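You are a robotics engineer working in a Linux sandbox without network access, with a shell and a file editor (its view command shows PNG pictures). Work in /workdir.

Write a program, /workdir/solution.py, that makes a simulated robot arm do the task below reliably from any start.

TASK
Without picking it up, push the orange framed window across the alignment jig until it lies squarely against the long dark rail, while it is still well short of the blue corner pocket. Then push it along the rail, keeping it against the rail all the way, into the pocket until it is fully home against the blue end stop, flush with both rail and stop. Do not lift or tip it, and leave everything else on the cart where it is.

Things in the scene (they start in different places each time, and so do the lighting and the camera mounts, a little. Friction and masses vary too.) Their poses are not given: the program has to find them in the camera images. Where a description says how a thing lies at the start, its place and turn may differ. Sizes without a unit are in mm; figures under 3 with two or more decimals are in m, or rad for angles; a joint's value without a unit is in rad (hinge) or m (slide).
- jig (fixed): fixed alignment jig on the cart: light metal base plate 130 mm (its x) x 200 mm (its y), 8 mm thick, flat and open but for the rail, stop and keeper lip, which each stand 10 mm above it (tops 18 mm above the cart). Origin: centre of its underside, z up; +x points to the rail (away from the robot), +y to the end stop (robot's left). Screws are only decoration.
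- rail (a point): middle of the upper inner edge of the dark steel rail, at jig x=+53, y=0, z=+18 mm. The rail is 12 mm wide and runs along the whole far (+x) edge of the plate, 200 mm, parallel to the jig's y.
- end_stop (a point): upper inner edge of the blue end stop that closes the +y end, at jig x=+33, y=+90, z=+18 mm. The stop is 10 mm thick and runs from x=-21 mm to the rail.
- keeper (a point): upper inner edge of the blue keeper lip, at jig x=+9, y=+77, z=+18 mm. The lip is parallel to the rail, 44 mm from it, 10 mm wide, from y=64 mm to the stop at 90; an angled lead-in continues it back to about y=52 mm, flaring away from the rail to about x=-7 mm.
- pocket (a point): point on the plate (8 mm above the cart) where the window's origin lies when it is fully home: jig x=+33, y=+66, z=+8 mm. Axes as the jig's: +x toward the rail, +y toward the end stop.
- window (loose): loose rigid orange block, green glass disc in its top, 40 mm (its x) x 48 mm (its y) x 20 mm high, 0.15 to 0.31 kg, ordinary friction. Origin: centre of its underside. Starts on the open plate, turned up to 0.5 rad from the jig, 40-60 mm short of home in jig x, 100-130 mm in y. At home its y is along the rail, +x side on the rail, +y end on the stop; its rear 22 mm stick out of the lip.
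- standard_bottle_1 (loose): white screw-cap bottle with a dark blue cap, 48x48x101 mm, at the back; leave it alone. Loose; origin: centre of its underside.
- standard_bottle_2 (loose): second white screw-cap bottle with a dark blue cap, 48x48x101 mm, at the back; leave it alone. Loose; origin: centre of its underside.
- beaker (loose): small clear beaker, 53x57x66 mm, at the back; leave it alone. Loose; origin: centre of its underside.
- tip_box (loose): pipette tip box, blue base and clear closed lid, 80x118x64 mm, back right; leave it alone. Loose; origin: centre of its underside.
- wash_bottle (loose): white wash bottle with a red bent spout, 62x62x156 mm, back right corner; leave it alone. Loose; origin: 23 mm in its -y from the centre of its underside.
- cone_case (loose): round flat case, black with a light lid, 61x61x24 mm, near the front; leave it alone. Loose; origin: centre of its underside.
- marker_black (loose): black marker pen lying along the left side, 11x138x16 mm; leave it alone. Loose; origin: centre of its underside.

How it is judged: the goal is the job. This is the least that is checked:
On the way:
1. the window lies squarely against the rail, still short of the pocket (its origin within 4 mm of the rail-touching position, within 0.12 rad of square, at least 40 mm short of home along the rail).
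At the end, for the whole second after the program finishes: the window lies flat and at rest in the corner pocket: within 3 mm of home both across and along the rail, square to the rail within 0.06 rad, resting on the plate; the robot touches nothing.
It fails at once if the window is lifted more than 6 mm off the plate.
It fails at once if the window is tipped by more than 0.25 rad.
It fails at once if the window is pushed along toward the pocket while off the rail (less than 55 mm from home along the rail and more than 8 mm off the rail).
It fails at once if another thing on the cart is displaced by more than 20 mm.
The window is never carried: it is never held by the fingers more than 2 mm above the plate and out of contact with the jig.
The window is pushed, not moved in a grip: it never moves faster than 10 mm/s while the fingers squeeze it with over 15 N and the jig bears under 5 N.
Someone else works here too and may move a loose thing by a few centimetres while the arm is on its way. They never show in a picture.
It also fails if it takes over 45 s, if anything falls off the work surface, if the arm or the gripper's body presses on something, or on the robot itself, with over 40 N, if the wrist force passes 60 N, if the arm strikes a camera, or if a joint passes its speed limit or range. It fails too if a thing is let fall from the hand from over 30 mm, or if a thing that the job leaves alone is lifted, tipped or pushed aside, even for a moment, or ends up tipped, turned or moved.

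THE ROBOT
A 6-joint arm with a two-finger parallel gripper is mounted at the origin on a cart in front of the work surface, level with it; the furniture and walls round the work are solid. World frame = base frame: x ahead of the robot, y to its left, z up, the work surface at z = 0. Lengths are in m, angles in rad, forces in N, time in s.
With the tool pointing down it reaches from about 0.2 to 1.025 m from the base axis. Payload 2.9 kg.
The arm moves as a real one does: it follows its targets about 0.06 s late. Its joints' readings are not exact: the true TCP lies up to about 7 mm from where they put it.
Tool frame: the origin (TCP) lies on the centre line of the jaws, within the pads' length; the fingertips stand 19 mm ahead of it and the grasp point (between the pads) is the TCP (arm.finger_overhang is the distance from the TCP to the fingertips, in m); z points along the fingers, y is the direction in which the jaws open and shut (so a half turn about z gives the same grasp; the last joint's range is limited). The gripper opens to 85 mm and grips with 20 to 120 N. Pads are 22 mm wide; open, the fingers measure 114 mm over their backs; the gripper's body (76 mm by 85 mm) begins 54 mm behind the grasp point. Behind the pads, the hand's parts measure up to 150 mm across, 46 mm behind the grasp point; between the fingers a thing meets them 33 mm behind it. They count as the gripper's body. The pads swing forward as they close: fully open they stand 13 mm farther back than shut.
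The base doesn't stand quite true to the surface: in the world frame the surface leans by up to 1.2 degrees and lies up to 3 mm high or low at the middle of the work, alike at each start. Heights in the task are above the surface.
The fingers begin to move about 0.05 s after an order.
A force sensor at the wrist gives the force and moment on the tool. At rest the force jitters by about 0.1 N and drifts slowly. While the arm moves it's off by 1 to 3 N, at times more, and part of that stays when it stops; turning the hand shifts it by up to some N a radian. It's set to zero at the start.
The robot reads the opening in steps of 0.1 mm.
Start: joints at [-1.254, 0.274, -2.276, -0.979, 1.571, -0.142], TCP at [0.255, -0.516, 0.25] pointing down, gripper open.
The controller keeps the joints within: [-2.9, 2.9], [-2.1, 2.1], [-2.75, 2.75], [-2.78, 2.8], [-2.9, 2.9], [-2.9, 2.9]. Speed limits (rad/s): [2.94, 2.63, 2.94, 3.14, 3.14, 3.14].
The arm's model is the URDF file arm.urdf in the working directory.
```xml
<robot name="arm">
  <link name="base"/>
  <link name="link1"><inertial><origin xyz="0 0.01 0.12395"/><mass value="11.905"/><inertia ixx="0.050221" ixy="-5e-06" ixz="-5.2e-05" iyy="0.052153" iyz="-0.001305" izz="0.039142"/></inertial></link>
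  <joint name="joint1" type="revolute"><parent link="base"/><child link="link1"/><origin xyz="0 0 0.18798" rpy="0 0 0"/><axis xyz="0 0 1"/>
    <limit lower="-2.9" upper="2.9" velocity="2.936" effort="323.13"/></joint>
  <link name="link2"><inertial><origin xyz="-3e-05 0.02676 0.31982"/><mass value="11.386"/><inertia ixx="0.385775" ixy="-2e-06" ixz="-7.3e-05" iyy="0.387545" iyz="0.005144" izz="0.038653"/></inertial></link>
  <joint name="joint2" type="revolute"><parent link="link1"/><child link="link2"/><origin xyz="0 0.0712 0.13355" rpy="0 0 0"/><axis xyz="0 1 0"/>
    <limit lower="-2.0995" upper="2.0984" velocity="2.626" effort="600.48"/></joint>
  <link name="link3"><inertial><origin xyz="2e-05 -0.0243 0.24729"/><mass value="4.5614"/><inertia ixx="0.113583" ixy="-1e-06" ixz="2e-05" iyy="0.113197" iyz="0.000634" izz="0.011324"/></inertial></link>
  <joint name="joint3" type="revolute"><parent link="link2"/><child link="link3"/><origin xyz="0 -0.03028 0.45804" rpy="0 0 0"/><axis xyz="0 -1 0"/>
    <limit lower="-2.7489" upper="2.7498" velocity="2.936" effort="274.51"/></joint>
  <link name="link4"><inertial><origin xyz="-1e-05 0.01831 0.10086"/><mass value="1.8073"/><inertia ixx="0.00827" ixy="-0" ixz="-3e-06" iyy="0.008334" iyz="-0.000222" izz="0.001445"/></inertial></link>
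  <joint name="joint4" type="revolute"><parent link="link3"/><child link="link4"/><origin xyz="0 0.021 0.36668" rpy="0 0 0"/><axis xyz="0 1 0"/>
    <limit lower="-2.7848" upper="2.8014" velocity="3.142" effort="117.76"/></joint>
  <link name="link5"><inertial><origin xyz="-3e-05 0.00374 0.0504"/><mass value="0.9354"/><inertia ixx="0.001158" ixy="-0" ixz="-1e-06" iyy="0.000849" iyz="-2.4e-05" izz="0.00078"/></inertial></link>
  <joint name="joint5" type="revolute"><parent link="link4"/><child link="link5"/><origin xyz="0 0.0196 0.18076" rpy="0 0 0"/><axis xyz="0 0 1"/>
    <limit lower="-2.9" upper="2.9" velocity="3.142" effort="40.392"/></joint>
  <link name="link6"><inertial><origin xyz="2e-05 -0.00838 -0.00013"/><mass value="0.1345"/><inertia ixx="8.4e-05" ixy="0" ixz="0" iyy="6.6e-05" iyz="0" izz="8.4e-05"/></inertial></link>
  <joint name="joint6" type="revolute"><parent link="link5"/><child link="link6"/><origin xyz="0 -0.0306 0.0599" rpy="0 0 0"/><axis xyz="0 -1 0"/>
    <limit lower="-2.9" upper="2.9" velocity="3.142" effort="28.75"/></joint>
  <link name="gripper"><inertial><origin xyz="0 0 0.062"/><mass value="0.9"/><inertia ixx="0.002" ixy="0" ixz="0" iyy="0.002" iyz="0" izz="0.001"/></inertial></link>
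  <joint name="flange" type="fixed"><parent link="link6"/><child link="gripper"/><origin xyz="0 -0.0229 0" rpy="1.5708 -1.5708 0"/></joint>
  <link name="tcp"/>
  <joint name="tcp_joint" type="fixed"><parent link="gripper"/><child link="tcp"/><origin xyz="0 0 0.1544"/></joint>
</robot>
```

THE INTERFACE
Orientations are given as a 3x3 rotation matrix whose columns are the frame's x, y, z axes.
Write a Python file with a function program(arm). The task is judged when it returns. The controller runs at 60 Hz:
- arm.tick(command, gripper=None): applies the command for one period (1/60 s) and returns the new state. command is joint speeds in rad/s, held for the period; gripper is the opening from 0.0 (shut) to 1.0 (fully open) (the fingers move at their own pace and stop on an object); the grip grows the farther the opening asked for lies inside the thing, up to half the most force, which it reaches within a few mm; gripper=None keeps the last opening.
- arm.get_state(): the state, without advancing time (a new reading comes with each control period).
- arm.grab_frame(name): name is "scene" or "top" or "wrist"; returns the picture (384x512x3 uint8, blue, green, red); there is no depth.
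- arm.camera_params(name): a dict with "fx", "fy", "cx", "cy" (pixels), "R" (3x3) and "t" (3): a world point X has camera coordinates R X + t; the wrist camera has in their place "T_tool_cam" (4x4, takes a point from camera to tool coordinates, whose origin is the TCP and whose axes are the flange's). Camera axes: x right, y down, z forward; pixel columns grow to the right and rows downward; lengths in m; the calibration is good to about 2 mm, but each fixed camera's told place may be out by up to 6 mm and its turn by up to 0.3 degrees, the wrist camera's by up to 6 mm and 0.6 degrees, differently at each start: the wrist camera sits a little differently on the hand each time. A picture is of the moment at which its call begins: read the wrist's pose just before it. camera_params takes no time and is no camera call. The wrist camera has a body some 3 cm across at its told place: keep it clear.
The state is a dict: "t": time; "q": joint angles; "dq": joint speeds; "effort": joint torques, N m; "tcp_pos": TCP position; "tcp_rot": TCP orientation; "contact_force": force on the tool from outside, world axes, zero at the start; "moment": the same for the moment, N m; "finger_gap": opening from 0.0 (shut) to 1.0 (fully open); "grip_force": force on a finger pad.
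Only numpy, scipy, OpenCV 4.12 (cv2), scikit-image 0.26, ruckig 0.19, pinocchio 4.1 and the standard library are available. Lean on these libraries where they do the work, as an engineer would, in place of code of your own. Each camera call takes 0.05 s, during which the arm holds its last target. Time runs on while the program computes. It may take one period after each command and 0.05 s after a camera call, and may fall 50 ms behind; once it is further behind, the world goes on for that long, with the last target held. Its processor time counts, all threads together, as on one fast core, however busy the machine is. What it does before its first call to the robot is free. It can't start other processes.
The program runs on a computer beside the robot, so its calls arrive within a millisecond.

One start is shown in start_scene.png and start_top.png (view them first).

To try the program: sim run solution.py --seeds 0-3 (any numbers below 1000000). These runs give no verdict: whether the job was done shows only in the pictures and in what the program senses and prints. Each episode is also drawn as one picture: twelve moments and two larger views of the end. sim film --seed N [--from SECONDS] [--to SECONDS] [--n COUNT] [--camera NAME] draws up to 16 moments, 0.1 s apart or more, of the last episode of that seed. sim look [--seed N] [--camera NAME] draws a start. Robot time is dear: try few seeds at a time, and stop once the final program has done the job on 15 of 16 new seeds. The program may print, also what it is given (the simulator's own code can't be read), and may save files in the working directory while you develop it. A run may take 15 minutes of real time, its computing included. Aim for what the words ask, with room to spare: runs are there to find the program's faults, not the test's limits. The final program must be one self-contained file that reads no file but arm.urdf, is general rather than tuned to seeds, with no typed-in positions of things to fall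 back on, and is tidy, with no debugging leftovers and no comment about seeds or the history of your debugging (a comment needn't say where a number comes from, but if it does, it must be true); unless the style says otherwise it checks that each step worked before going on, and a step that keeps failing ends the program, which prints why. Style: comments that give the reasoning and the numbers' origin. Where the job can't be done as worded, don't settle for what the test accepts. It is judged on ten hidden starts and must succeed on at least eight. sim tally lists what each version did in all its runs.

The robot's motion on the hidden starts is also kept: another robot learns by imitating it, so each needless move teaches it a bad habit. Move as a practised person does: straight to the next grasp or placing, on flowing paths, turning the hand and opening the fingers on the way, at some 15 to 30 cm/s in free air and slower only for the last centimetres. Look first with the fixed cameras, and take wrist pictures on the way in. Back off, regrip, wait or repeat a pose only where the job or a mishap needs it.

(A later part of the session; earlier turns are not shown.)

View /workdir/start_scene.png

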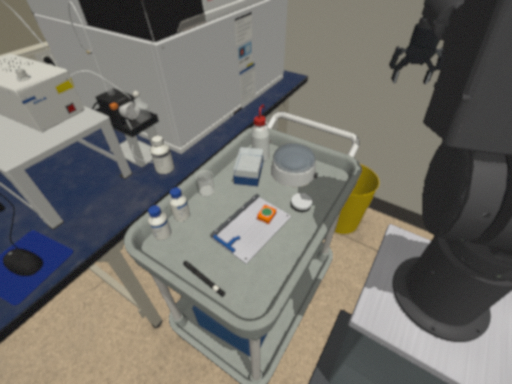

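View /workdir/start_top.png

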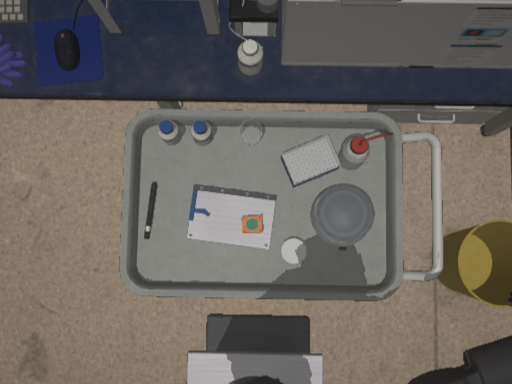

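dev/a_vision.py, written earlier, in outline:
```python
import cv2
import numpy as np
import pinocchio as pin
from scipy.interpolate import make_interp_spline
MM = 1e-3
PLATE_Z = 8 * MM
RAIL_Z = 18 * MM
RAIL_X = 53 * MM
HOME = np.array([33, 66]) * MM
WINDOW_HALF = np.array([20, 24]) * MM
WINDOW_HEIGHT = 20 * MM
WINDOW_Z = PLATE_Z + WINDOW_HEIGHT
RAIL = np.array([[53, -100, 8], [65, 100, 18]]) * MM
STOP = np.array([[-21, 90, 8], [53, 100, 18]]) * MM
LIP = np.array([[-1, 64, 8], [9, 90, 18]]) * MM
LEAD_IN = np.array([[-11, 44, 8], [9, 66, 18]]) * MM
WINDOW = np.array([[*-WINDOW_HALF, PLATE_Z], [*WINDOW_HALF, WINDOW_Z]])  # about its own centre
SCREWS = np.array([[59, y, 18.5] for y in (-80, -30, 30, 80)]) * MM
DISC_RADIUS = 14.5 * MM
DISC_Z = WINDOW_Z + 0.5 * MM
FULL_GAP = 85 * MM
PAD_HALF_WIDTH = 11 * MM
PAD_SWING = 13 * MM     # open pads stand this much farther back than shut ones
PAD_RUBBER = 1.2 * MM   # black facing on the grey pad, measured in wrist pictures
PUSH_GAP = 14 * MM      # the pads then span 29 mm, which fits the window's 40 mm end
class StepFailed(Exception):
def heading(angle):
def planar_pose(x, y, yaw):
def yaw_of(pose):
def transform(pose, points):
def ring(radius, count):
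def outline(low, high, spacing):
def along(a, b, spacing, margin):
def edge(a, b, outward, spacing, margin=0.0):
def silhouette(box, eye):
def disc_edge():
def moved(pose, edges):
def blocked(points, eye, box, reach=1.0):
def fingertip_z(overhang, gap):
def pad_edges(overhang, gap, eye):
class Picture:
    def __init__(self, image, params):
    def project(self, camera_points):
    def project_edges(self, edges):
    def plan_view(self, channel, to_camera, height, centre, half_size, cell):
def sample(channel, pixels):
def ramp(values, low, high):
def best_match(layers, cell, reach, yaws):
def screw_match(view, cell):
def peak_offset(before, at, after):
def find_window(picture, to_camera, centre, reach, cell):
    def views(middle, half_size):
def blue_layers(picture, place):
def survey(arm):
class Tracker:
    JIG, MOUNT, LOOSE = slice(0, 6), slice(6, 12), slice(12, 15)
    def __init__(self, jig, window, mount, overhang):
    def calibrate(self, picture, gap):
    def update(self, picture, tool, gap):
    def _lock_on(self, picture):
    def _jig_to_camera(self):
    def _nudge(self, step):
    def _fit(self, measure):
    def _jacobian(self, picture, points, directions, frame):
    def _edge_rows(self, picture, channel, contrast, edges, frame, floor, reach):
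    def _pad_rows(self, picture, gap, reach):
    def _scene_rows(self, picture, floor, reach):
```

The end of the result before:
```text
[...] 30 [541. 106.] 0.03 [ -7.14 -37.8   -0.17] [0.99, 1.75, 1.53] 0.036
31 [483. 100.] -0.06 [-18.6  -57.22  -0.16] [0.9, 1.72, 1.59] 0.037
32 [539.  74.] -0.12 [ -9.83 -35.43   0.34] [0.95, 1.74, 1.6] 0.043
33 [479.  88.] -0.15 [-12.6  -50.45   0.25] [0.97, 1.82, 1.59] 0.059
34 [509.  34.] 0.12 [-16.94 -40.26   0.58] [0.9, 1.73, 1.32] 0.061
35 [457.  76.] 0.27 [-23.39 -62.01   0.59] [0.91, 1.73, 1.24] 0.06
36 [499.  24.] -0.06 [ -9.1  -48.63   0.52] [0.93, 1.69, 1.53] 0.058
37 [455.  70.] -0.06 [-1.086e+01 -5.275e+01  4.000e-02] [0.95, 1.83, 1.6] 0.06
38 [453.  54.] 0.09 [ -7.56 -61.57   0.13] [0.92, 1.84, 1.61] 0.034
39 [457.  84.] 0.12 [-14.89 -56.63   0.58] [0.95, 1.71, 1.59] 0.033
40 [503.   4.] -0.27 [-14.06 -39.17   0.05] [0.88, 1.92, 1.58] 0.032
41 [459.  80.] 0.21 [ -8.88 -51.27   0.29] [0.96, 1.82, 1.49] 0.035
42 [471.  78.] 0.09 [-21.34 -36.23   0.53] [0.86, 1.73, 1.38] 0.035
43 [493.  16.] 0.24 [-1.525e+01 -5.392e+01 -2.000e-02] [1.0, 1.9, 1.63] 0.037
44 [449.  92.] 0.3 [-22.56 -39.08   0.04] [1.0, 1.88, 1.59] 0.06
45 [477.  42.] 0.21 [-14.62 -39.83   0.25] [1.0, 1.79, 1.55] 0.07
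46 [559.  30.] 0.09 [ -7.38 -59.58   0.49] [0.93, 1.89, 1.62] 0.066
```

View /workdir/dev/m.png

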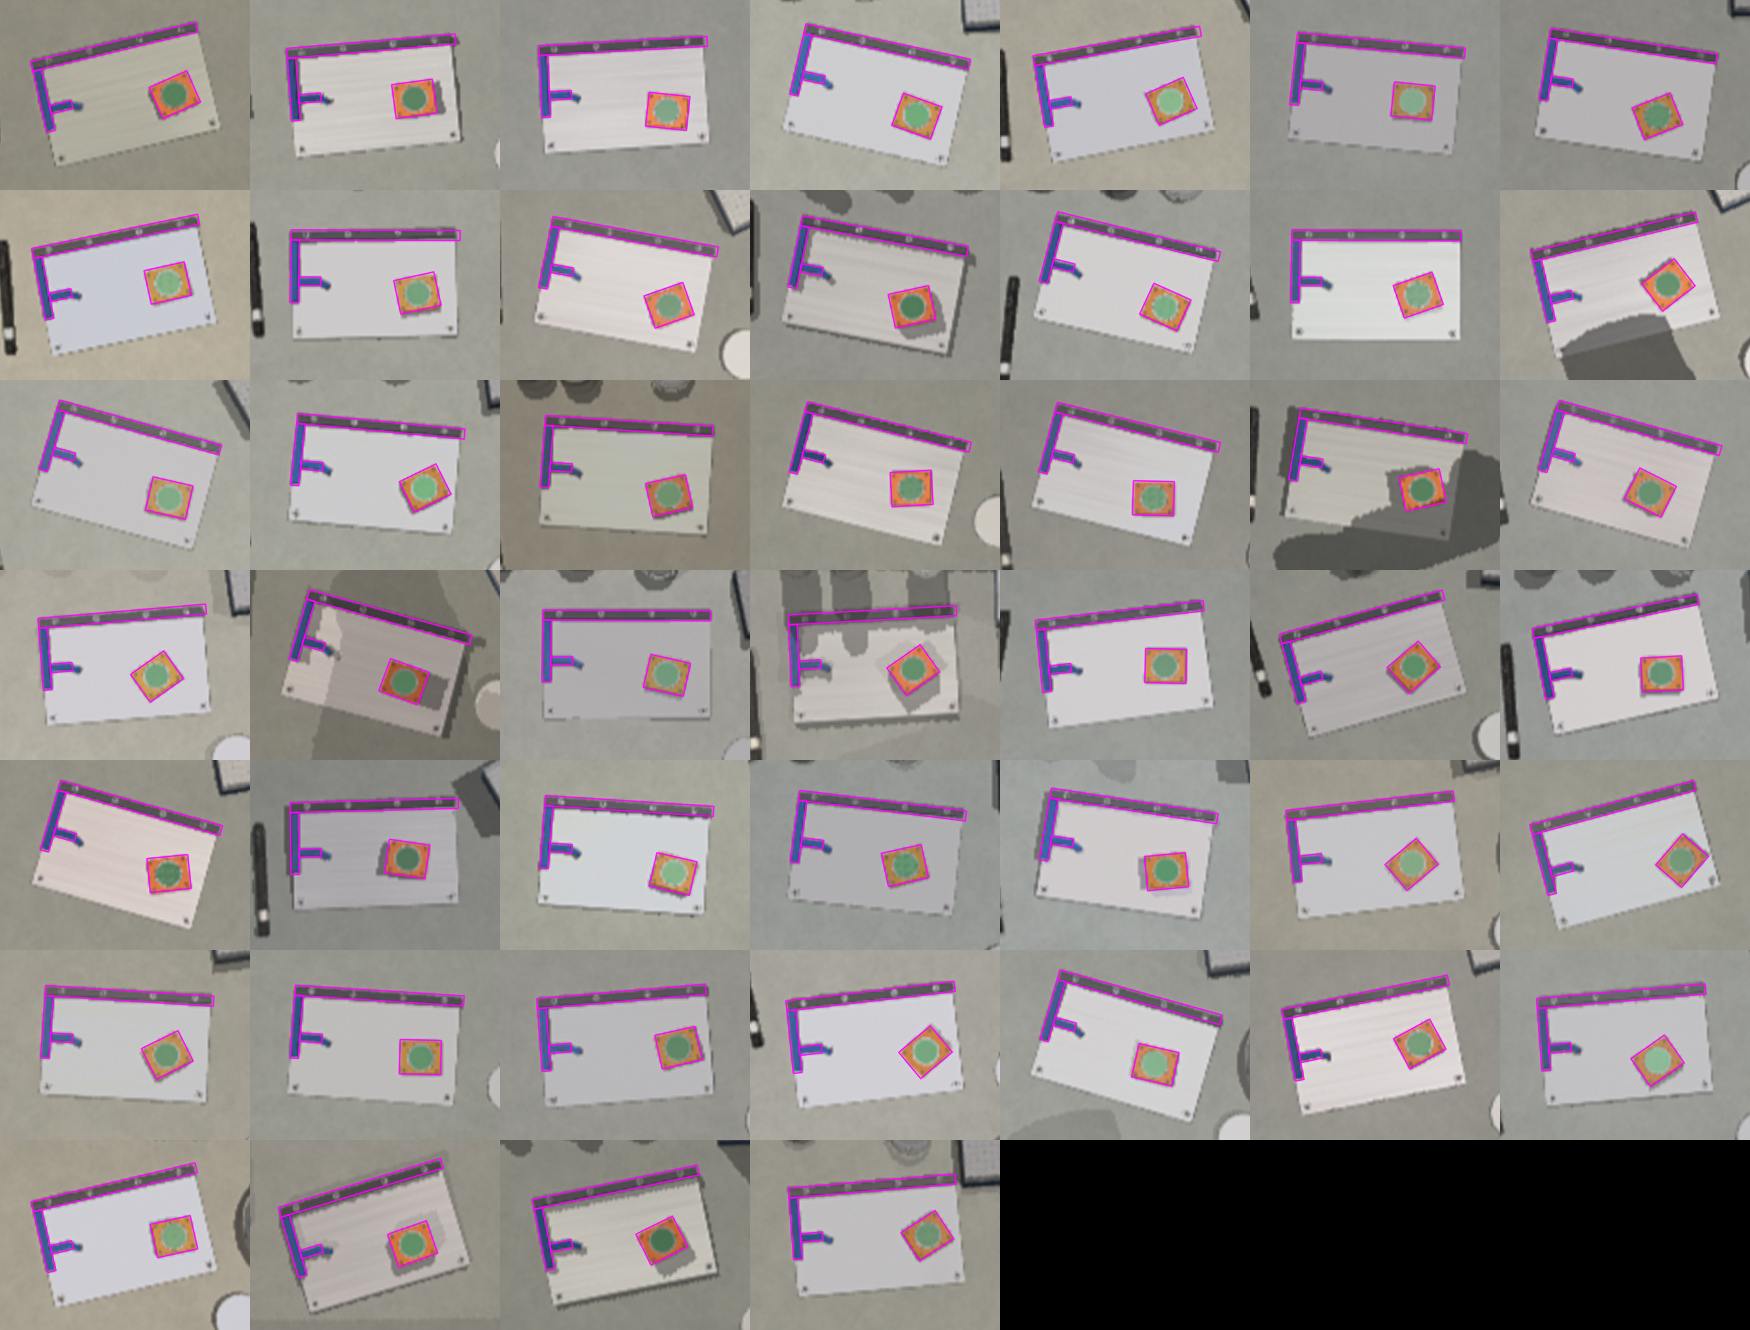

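```bash
cd /workdir; cat > dev/ov.py <<'E'
import numpy as np,cv2
def overlay(V,tr,im,pic,gap,k=2):
    im=cv2.resize(im,None,fx=k,fy=k,interpolation=cv2.INTER_CUBIC)
    def dots(T,P,col):
        for u,v in pic.project(V.transform(T,P)): cv2.circle(im,(int((u*k+(k-1)/2)*16),int((v*k+(k-1)/2)*16)),14,col,-1,cv2.LINE_AA,4)
    dots(np.linalg.inv(tr.mount),V.pad_edges(tr.overhang,gap,tr.mount[:3,3])[:,0],(0,255,255))
    if tr.tool is not None:
        T=tr._jig_to_camera(); eye=np.linalg.inv(T)[:3,3]; W=V.planar_pose(*tr.window)
        for b in(V.RAIL,V.STOP,V.LIP): dots(T,V.silhouette(b,eye)[:,0],(0,0,255))
        dots(T,V.SCREWS,(0,255,0)); dots(T@W,V.silhouette(V.WINDOW,V.transform(np.linalg.inv(W),eye))[:,0],(255,0,0)); dots(T@W,V.disc_edge()[:,0],(255,0,255))
    return im
def stats(tr,pic,gap,floor=255):
    rows=[tr._pad_rows(pic,gap,2),tr._screw_rows(pic,floor),*tr._scene_rows(pic,floor,2)]
    return ' | '.join('%d %+.2f %.2f'%(len(r[1]),np.mean(r[1]),np.std(r[1])) if len(r[1]) else '0' for r in rows)
E
cat > dev/t_wr.py <<'E'
import pickle,glob,time
import a_vision as V, ov
from a_vision import *
np.set_printoptions(precision=2,suppress=True,linewidth=220)
for k,f in enumerate(sorted(glob.glob('dev/p1_*.pkl'))):
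    fr=pickle.load(open(f,'rb'))[1]
    class A:
        def camera_params(s,n): return fr[0][3]
        def grab_frame(s,n): return fr[0][2]
    jig,w=survey(A()); print(jig[:3,3]*1e3,yaw_of(jig),w*[1e3,1e3,1]); c=fr[2][3]; tr=Tracker(jig,w,c['T_tool_cam'],.019); ims=[]
    for i,(n,s,im,c,_) in enumerate(fr):
        if n!='wrist' or i in(3,4,12,10,13,20): continue
        t=time.process_time(); pic=Picture(im,c); gap=s['finger_gap']*.085; T=pin.SE3(s['tcp_rot'],s['tcp_pos']).homogeneous
        ok=tr.calibrate(pic,gap) if i==2 else tr.update(pic,T,gap); t=time.process_time()-t
        d=pin.log6(np.linalg.inv(c['T_tool_cam'])@tr.mount).vector*1e3
        print(i,ok,'%.3f'%t,'jig',tr.jig[:3,3]*1e3,pin.rpy.matrixToRpy(tr.jig[:3,:3])*1e3,'mount',d,'w',tr.window*[1e3,1e3,1e3],ov.stats(tr,pic,gap) if i>2 else '')
        if i==18: print('   TOUCH tip above plate',(transform(np.linalg.inv(tr.jig)@T,np.array([[x,y,fingertip_z(.019,gap)] for x in(-.011,.011) for y in(-.012,.012)]))[:,2]-.008)*1e3)
        if i in(2,6,9,16): ims.append(ov.overlay(V,tr,im,pic,gap))
    cv2.imwrite('dev/w%d.png'%k,np.vstack([np.hstack(ims[:2]),np.hstack(ims[2:])]))
E
python3 dev/t_wr.py
```

View /workdir/dev/w1.png

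```text
[437.01  96.36   0.  ] 0.21000000000000077 [-13.63 -54.35   0.17]
2 None 0.018 jig [437.01  96.36   0.  ] [  0.  -0. 210.] mount [ 3.56 -3.11  2.08  1.18  5.28  1.65] w [-13.63 -54.35 170.  ] 
5 True 0.043 jig [436.31  90.05  -8.87] [ 15.87  -1.41 208.87] mount [ 3.39 -2.92  1.94  2.54  6.52  1.72] w [-15.73 -55.17 207.3 ] 60 +0.02 0.19 | 8 -0.03 0.16 | 76 -0.27 0.18 | 12 +1.55 0.13 | 67 -0.91 0.57
6 True 0.035 jig [436.46  89.54  -8.99] [ 15.64  -5.86 208.25] mount [ 3.35 -2.82  1.89  3.26  6.83  1.85] w [-16.17 -55.23 202.08] 60 +0.02 0.19 | 8 +0.01 0.22 | 76 -0.30 0.26 | 13 +1.38 0.28 | 61 -0.84 0.57
7 True 0.037 jig [436.79  89.62  -8.83] [ 15.01  -8.31 207.9 ] mount [ 3.36 -2.74  1.88  4.01  6.76  1.76] w [-16.06 -55.31 203.97] 60 +0.00 0.18 | 8 -0.03 0.23 | 76 -0.23 0.23 | 13 +1.24 0.49 | 54 -0.84 0.58
8 True 0.032 jig [437.44  89.56  -6.97] [ 12.33  -8.3  207.63] mount [ 3.35 -2.59  1.83  5.15  6.81  1.74] w [-16.13 -55.26 204.24] 60 +0.00 0.20 | 6 +0.01 0.21 | 42 -0.10 0.22 | 18 +0.51 0.46 | 0
9 True 0.031 jig [438.06  89.41  -5.73] [ 10.45  -7.26 207.57] mount [ 3.35 -2.46  1.78  6.03  6.87  1.85] w [-15.98 -55.23 207.94] 60 +0.02 0.18 | 4 -0.01 0.24 | 32 -0.16 0.14 | 8 +0.79 0.36 | 0
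11 False 0.005 jig [438.06  89.41  -5.73] [ 10.45  -7.26 207.57] mount [ 3.35 -2.46  1.78  6.03  6.87  1.85] w [-15.98 -55.23 207.94] 45 +0.34 0.35 | 4 -0.03 0.24 | 27 -0.14 0.17 | 3 +0.87 0.19 | 0
16 False 0.028 jig [437.76  88.54  -4.82] [  7.03  -6.61 204.96] mount [ 3.42 -2.5   1.82  5.56  6.42  2.17] w [-16.25 -57.5  260.  ] 45 +0.33 0.34 | 6 -0.01 0.26 | 0 | 0 | 0
17 False 0.029 jig [437.87  88.58  -4.41] [  5.94  -6.13 204.77] mount [ 3.44 -2.53  1.83  5.22  6.33  2.19] w [-15. -55. 260.] 45 +0.33 0.34 | 6 -0.05 0.31 | 0 | 0 | 0
18 False 0.007 jig [437.87  88.58  -4.41] [  5.94  -6.13 204.77] mount [ 3.44 -2.53  1.83  5.22  6.33  2.19] w [-15. -55. 260.] 45 +0.32 0.33 | 4 -0.20 0.28 | 0 | 0 | 0
   TOUCH tip above plate [ 8.87  8.92 11.28 11.33]
21 False 0.006 jig [437.87  88.58  -4.41] [  5.94  -6.13 204.77] mount [ 3.44 -2.53  1.83  5.22  6.33  2.19] w [-15. -55. 260.] 45 +0.32 0.37 | 6 -0.25 0.24 | 0 | 0 | 0
22 True 0.030 jig [438.45  89.06  -4.43] [  4.32  -6.64 206.26] mount [ 3.43 -2.55  1.84  5.07  6.37  2.14] w [-15.   -55.35 210.51] 45 +0.31 0.36 | 2 +0.01 0.02 | 42 -0.65 0.72 | 29 +0.19 0.41 | 0
[519.23 103.83   0.  ] -0.2999999999999997 [-10.38 -40.89   0.44]
2 None 0.019 jig [519.23 103.83   0.  ] [   0.    0. -300.] mount [-2.73 -4.27  2.89  0.35  8.21  2.94] w [-10.38 -40.89 440.  ] 
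5 True 0.043 jig [509.66 101.49  -8.98] [   5.8     2.45 -291.85] mount [-2.97 -4.06  2.69  1.58 10.03  3.28] w [-10.84 -38.7  425.3 ] 60 +0.05 0.21 | 4 +0.01 0.25 | 76 -0.22 0.14 | 0 | 43 -0.57 0.50
6 True 0.034 jig [509.71 100.79  -8.62] [   1.18    5.02 -292.68] mount [-3.06 -3.87  2.6   2.88 10.81  3.73] w [-10.93 -39.04 424.34] 60 +0.01 0.19 | 4 +0.08 0.27 | 76 -0.18 0.24 | 2 +1.10 0.59 | 46 -0.47 0.54
7 True 0.033 jig [510.17 100.81  -8.19] [  -1.48    0.75 -293.16] mount [-3.09 -3.73  2.55  3.99 11.04  3.74] w [-10.9  -39.14 425.32] 60 +0.00 0.20 | 6 -0.06 0.41 | 76 -0.32 0.24 | 4 +0.29 0.13 | 46 -0.38 0.56
8 True 0.031 jig [510.42 100.61  -7.52] [  -3.81    0.75 -292.81] mount [-3.12 -3.67  2.52  4.48 11.3   3.75] w [-10.87 -38.86 428.06] 60 -0.00 0.20 | 4 +0.01 0.41 | 76 -0.32 0.27 | 31 +0.16 0.22 | 11 -0.65 0.78
9 True 0.028 jig [510.79 100.12  -7.59] [  -5.75    1.33 -292.51] mount [-3.19 -3.56  2.46  5.3  11.76  3.64] w [-11.12 -38.38 427.67] 60 -0.00 0.19 | 2 +0.01 0.04 | 76 -0.15 0.24 | 40 +0.41 0.41 | 0
11 True 0.030 jig [510.69 100.07  -7.75] [  -7.34    2.98 -292.58] mount [-3.19 -3.63  2.48  4.68 11.81  3.72] w [-11.19 -38.36 427.02] 45 +0.31 0.40 | 2 +0.02 0.00 | 76 -0.17 0.27 | 40 +0.42 0.38 | 0
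16 True 0.034 jig [510.57  99.83  -6.08] [ -11.83    0.29 -294.19] mount [-3.14 -3.59  2.49  4.94 11.46  3.77] w [-11.04 -39.18 429.69] 45 +0.30 0.42 | 6 -0.03 0.39 | 47 -0.31 0.19 | 24 +0.56 0.42 | 38 -0.07 0.24
17 True 0.036 jig [510.77  99.97  -5.91] [ -13.26    0.72 -294.3 ] mount [-3.15 -3.58  2.49  4.94 11.5   3.72] w [-11.15 -39.28 429.61] 45 +0.31 0.41 | 4 -0.10 0.33 | 38 -0.30 0.19 | 16 +0.81 0.50 | 35 -0.04 0.27
18 True 0.031 jig [510.98 100.14  -5.51] [ -13.52   -1.61 -294.62] mount [-3.15 -3.56  2.48  5.06 11.48  3.63] w [-11.2  -39.39 426.1 ] 45 +0.32 0.41 | 4 +0.07 0.19 | 29 -0.10 0.28 | 0 | 9 -0.43 0.60
   TOUCH tip above plate [2.81 2.48 2.92 2.59]
21 True 0.031 jig [510.85 100.35  -5.18] [ -11.99    0.66 -296.59] mount [-3.17 -3.69  2.52  4.05 11.53  3.49] w [-10.77 -39.66 429.17] 45 +0.30 0.40 | 6 +0.03 0.05 | 42 -0.24 0.28 | 18 +0.53 0.52 | 9 -0.23 0.30
22 True 0.033 jig [511.77 100.42  -6.45] [ -16.17   -1.88 -297.83] mount [-3.2  -3.6   2.47  4.67 11.78  3.43] w [-10.76 -39.43 432.24] 45 +0.37 0.32 | 4 +0.01 0.20 | 76 -0.46 0.45 | 40 +0.22 0.12 | 0
```

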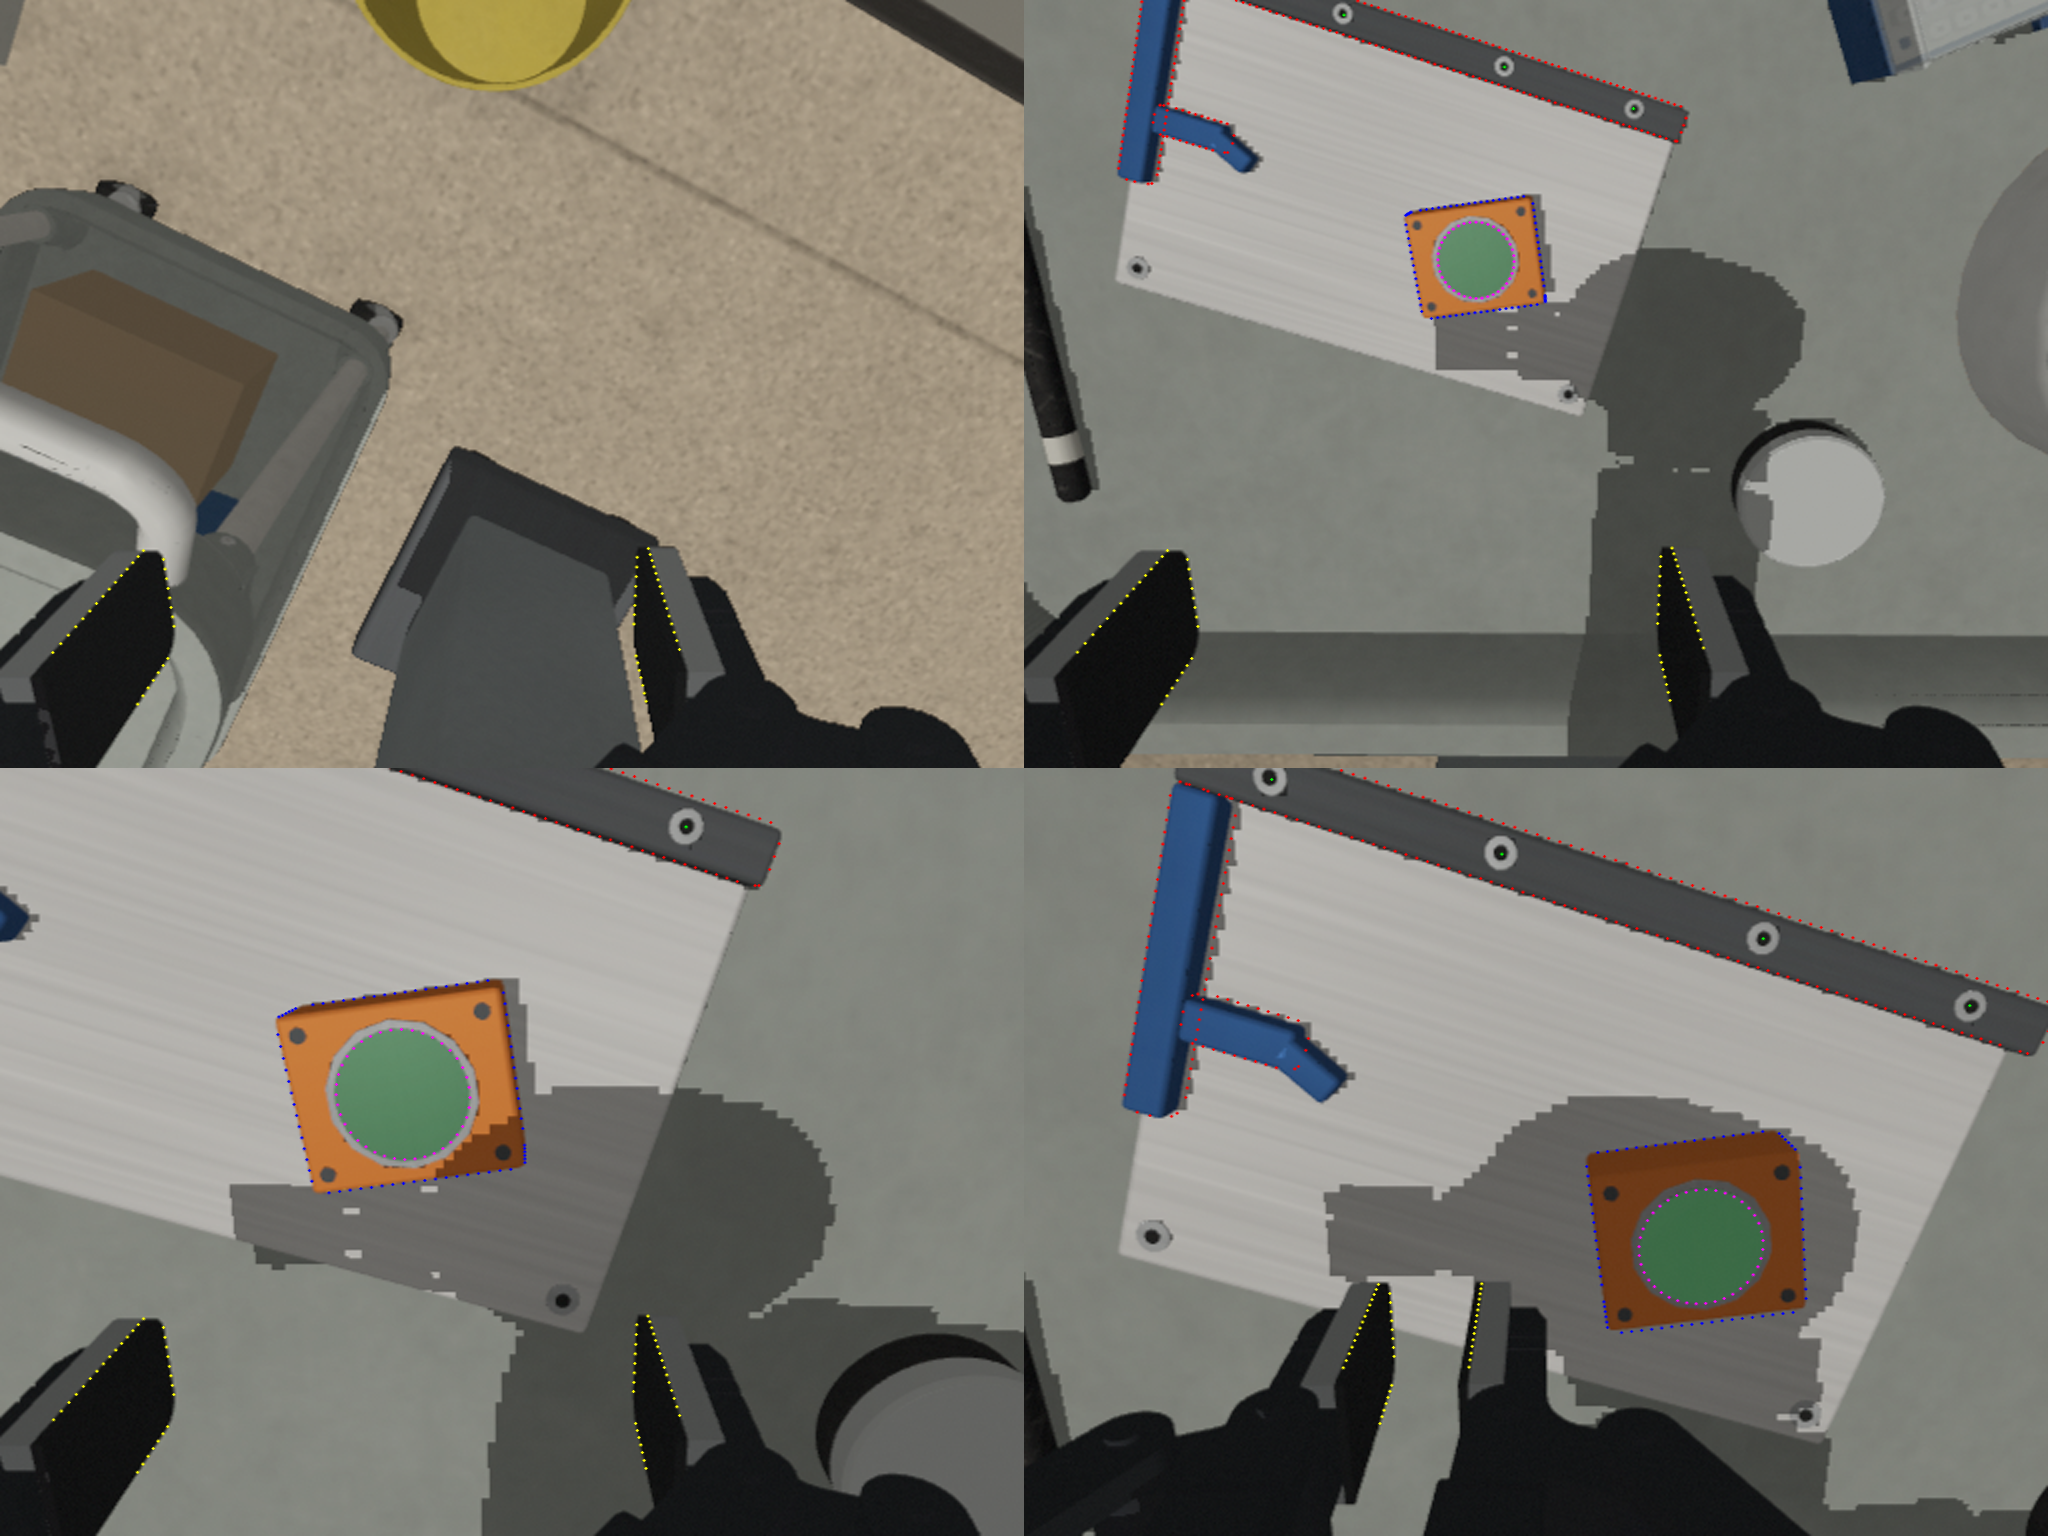

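```bash
cd /workdir; cat > dev/ba.py <<'E'
import pickle,glob,time,sys
import a_vision as V
from a_vision import *
from scipy.optimize import least_squares
np.set_printoptions(precision=2,suppress=True,linewidth=220)
M=pin.buildModelFromUrdf('arm.urdf'); D=M.createData(); FI=M.getFrameId('tcp')
class T2(Tracker):
    def _edge_rows(s,pic,ch,con,edges,frame,floor,reach):
        s.kind={id(pic.darkness):'pad',id(pic.orange):'or',id(pic.green):'gr',id(pic.blue):'bl'}[id(ch)]
        r=super()._edge_rows(pic,ch,con,edges,frame,floor,reach); s.rec(pic,frame,r); return r
    def _screw_rows(s,pic,floor):
        s.kind='sc'; r=super()._screw_rows(pic,floor); s.rec(pic,'jig',r); return r
    def _jacobian(s,pic,P,N,frame):
        s.last=P,N; return super()._jacobian(pic,P,N,frame)
    def rec(s,pic,frame,r):
        P,N=s.last
        if not len(P) or s.out is None: return
        px=pic.project(transform(np.linalg.inv(s.mount) if frame=='tool' else s._jig_to_camera(),P))+N*r[1][:,None]
        if frame=='window': P=transform(np.linalg.inv(planar_pose(*s.window)),P)
        s.out.append((s.kind,P,N,px))
eps=[]
for k,f in enumerate(sorted(glob.glob('dev/p1_*.pkl'))):
    fr=pickle.load(open(f,'rb'))[1]
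    class A:
        def camera_params(s,n): return fr[0][3]
        def grab_frame(s,n): return fr[0][2]
    jig,w=survey(A()); c=fr[2][3]; tr=T2(jig,w,c['T_tool_cam'],.019); obs=[]
    for i,(n,s,im,c,_) in enumerate(fr):
        if n!='wrist' or i in(3,4): continue
        pic=Picture(im,c); gap=s['finger_gap']*.085; T=pin.SE3(s['tcp_rot'],s['tcp_pos']).homogeneous; tr.out=None
        if i==2: tr.calibrate(pic,gap); continue
        if i in (10,12): tr.tool=T; tr.out=[]; tr._pad_rows(pic,gap,3); obs.append((s['q'],gap,tr.out)); continue
        w0=tr.window.copy(); ok=tr.update(pic,T,gap)
        if not ok: tr.window=w0
        tr.out=[]; tr._pad_rows(pic,gap,3); tr._screw_rows(pic,255); tr._scene_rows(pic,255,3); obs.append((s['q'],gap,tr.out))
    eps.append((tr.jig,tr.window,c,obs,fr[18][1]['q']))
names='scz scx sy0 sy1 sy2 sy3 dr dz b_or b_bl b_pad rub hw tip85 tip42 tip17 gap85 gap42 gap17'.split(); sg=np.array([2,.5,.5,.5,.5,.5,2,2,.5,.5,.2,.5,.3,1,1,.1,.5,.5,.5])
NE=6+6+3+6+4
FREE=float(sys.argv[1])
def fk(q): pin.framesForwardKinematics(M,D,q); return D.oMf[FI].homogeneous.copy()
def res(x,rep=False):
    g=dict(zip(names,x)); out=[x[:len(names)]/sg]; st={}
    for k,(jig,w,c,obs,qt) in enumerate(eps):
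        e=x[len(names)+k*NE:][:NE]; out.append(e/np.r_[[20]*6,[4]*3,[6]*3,[5,5,50],[4]*6,np.array([10,3,3,30])*FREE]); e=e*1e-3
        J=jig@pin.exp6(e[:6]).homogeneous; Mo=c['T_tool_cam']@pin.exp6(e[6:12]).homogeneous; W=planar_pose(*(w+e[12:15]))
        for q,gap,o in obs:
            T=fk(q+e[15:21]); C=np.linalg.inv(T@Mo)@J
            for kind,P,N,px in o:
                P=P.copy(); b=0; s=1.
                if kind=='pad':
                    key='85' if gap>.06 else '42' if gap>.03 else '17'; sy=np.sign(P[:,1]); seam=abs(P[:,1])>gap/2+1e-4
                    P[:,1]+=sy*(seam*g['rub']+g['gap'+key]/2)*1e-3; P[:,0]*=1+g['hw']/11; P[:,2]+=g['tip'+key]*1e-3; X=transform(np.linalg.inv(Mo),P); b=g['b_pad']
                elif kind=='sc':
                    P[:,2]+=g['scz']*1e-3; P[:,0]+=g['scx']*1e-3; P[:,1]+=np.array([g['sy%d'%i] for i in range(4)])[np.searchsorted([-.05,0,.05],P[:,1])]*1e-3; X=transform(C,P); s=.25
                elif kind=='gr': P[:,:2]*=1+g['dr']*1e-3/DISC_RADIUS; P[:,2]+=g['dz']*1e-3; X=transform(C@W,P)
                elif kind=='or': X=transform(C@W,P); b=g['b_or']
                else: X=transform(C,P); b=g['b_bl']
                n=X[:,:2]/X[:,2:]; n=n*(1+e[24]*(n**2).sum(1,keepdims=True)); p=n*c['fx']*(1+e[21])+[c['cx']+e[22]*1e3,c['cy']+e[23]*1e3]
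                r=((px-p)*N).sum(1)-b; out.append(r/s); st.setdefault(kind,[]).extend(r)
        if rep:
            print('mount',e[6:12]*1e3,'qoff',e[15:21]*1e3,'f,cx,cy,k1',e[21:]*1e3,'tilt',pin.rpy.matrixToRpy(J[:3,:3])*1e3,J[:3,3]*1e3)
            print(' touch',transform(np.linalg.inv(J)@fk(qt+e[15:21]),np.array([[x,y,fingertip_z(.019,.017)+g['tip17']*1e-3] for x in(-.011,.011) for y in(-.012,.012)]))*1e3-[0,0,8])
    if rep: print({k:round(float(v),2) for k,v in g.items()}); print({k:(len(v),round(np.mean(v),2),round(np.std(v),2)) for k,v in st.items()})
    return np.concatenate(out)
r=least_squares(res,np.zeros(len(names)+2*NE),loss='soft_l1',f_scale=1,max_nfev=30,diff_step=None); res(r.x,True); print(r.cost)
E
python3 dev/ba.py 0.001; python3 dev/ba.py 1
```

```text
Traceback (most recent call last):
  File "/workdir/dev/ba.py", line 65, in <module>
    r=least_squares(res,np.zeros(len(names)+2*NE),loss='soft_l1',f_scale=1,max_nfev=30,diff_step=None); res(r.x,True); print(r.cost)
  File "/workdir/dev/ba.py", line 45, in res
    J=jig@pin.exp6(e[:6]).homogeneous; Mo=c['T_tool_cam']@pin.exp6(e[6:12]).homogeneous; W=planar_pose(*(w+e[12:15]))
                                          ~^^^^^^^^^^^^^^
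KeyError: 'T_tool_cam'
Traceback (most recent call last):
  File "/workdir/dev/ba.py", line 65, in <module>
    r=least_squares(res,np.zeros(len(names)+2*NE),loss='soft_l1',f_scale=1,max_nfev=30,diff_step=None); res(r.x,True); print(r.cost)
  File "/workdir/dev/ba.py", line 45, in res
    J=jig@pin.exp6(e[:6]).homogeneous; Mo=c['T_tool_cam']@pin.exp6(e[6:12]).homogeneous; W=planar_pose(*(w+e[12:15]))
                                          ~^^^^^^^^^^^^^^
KeyError: 'T_tool_cam'
```

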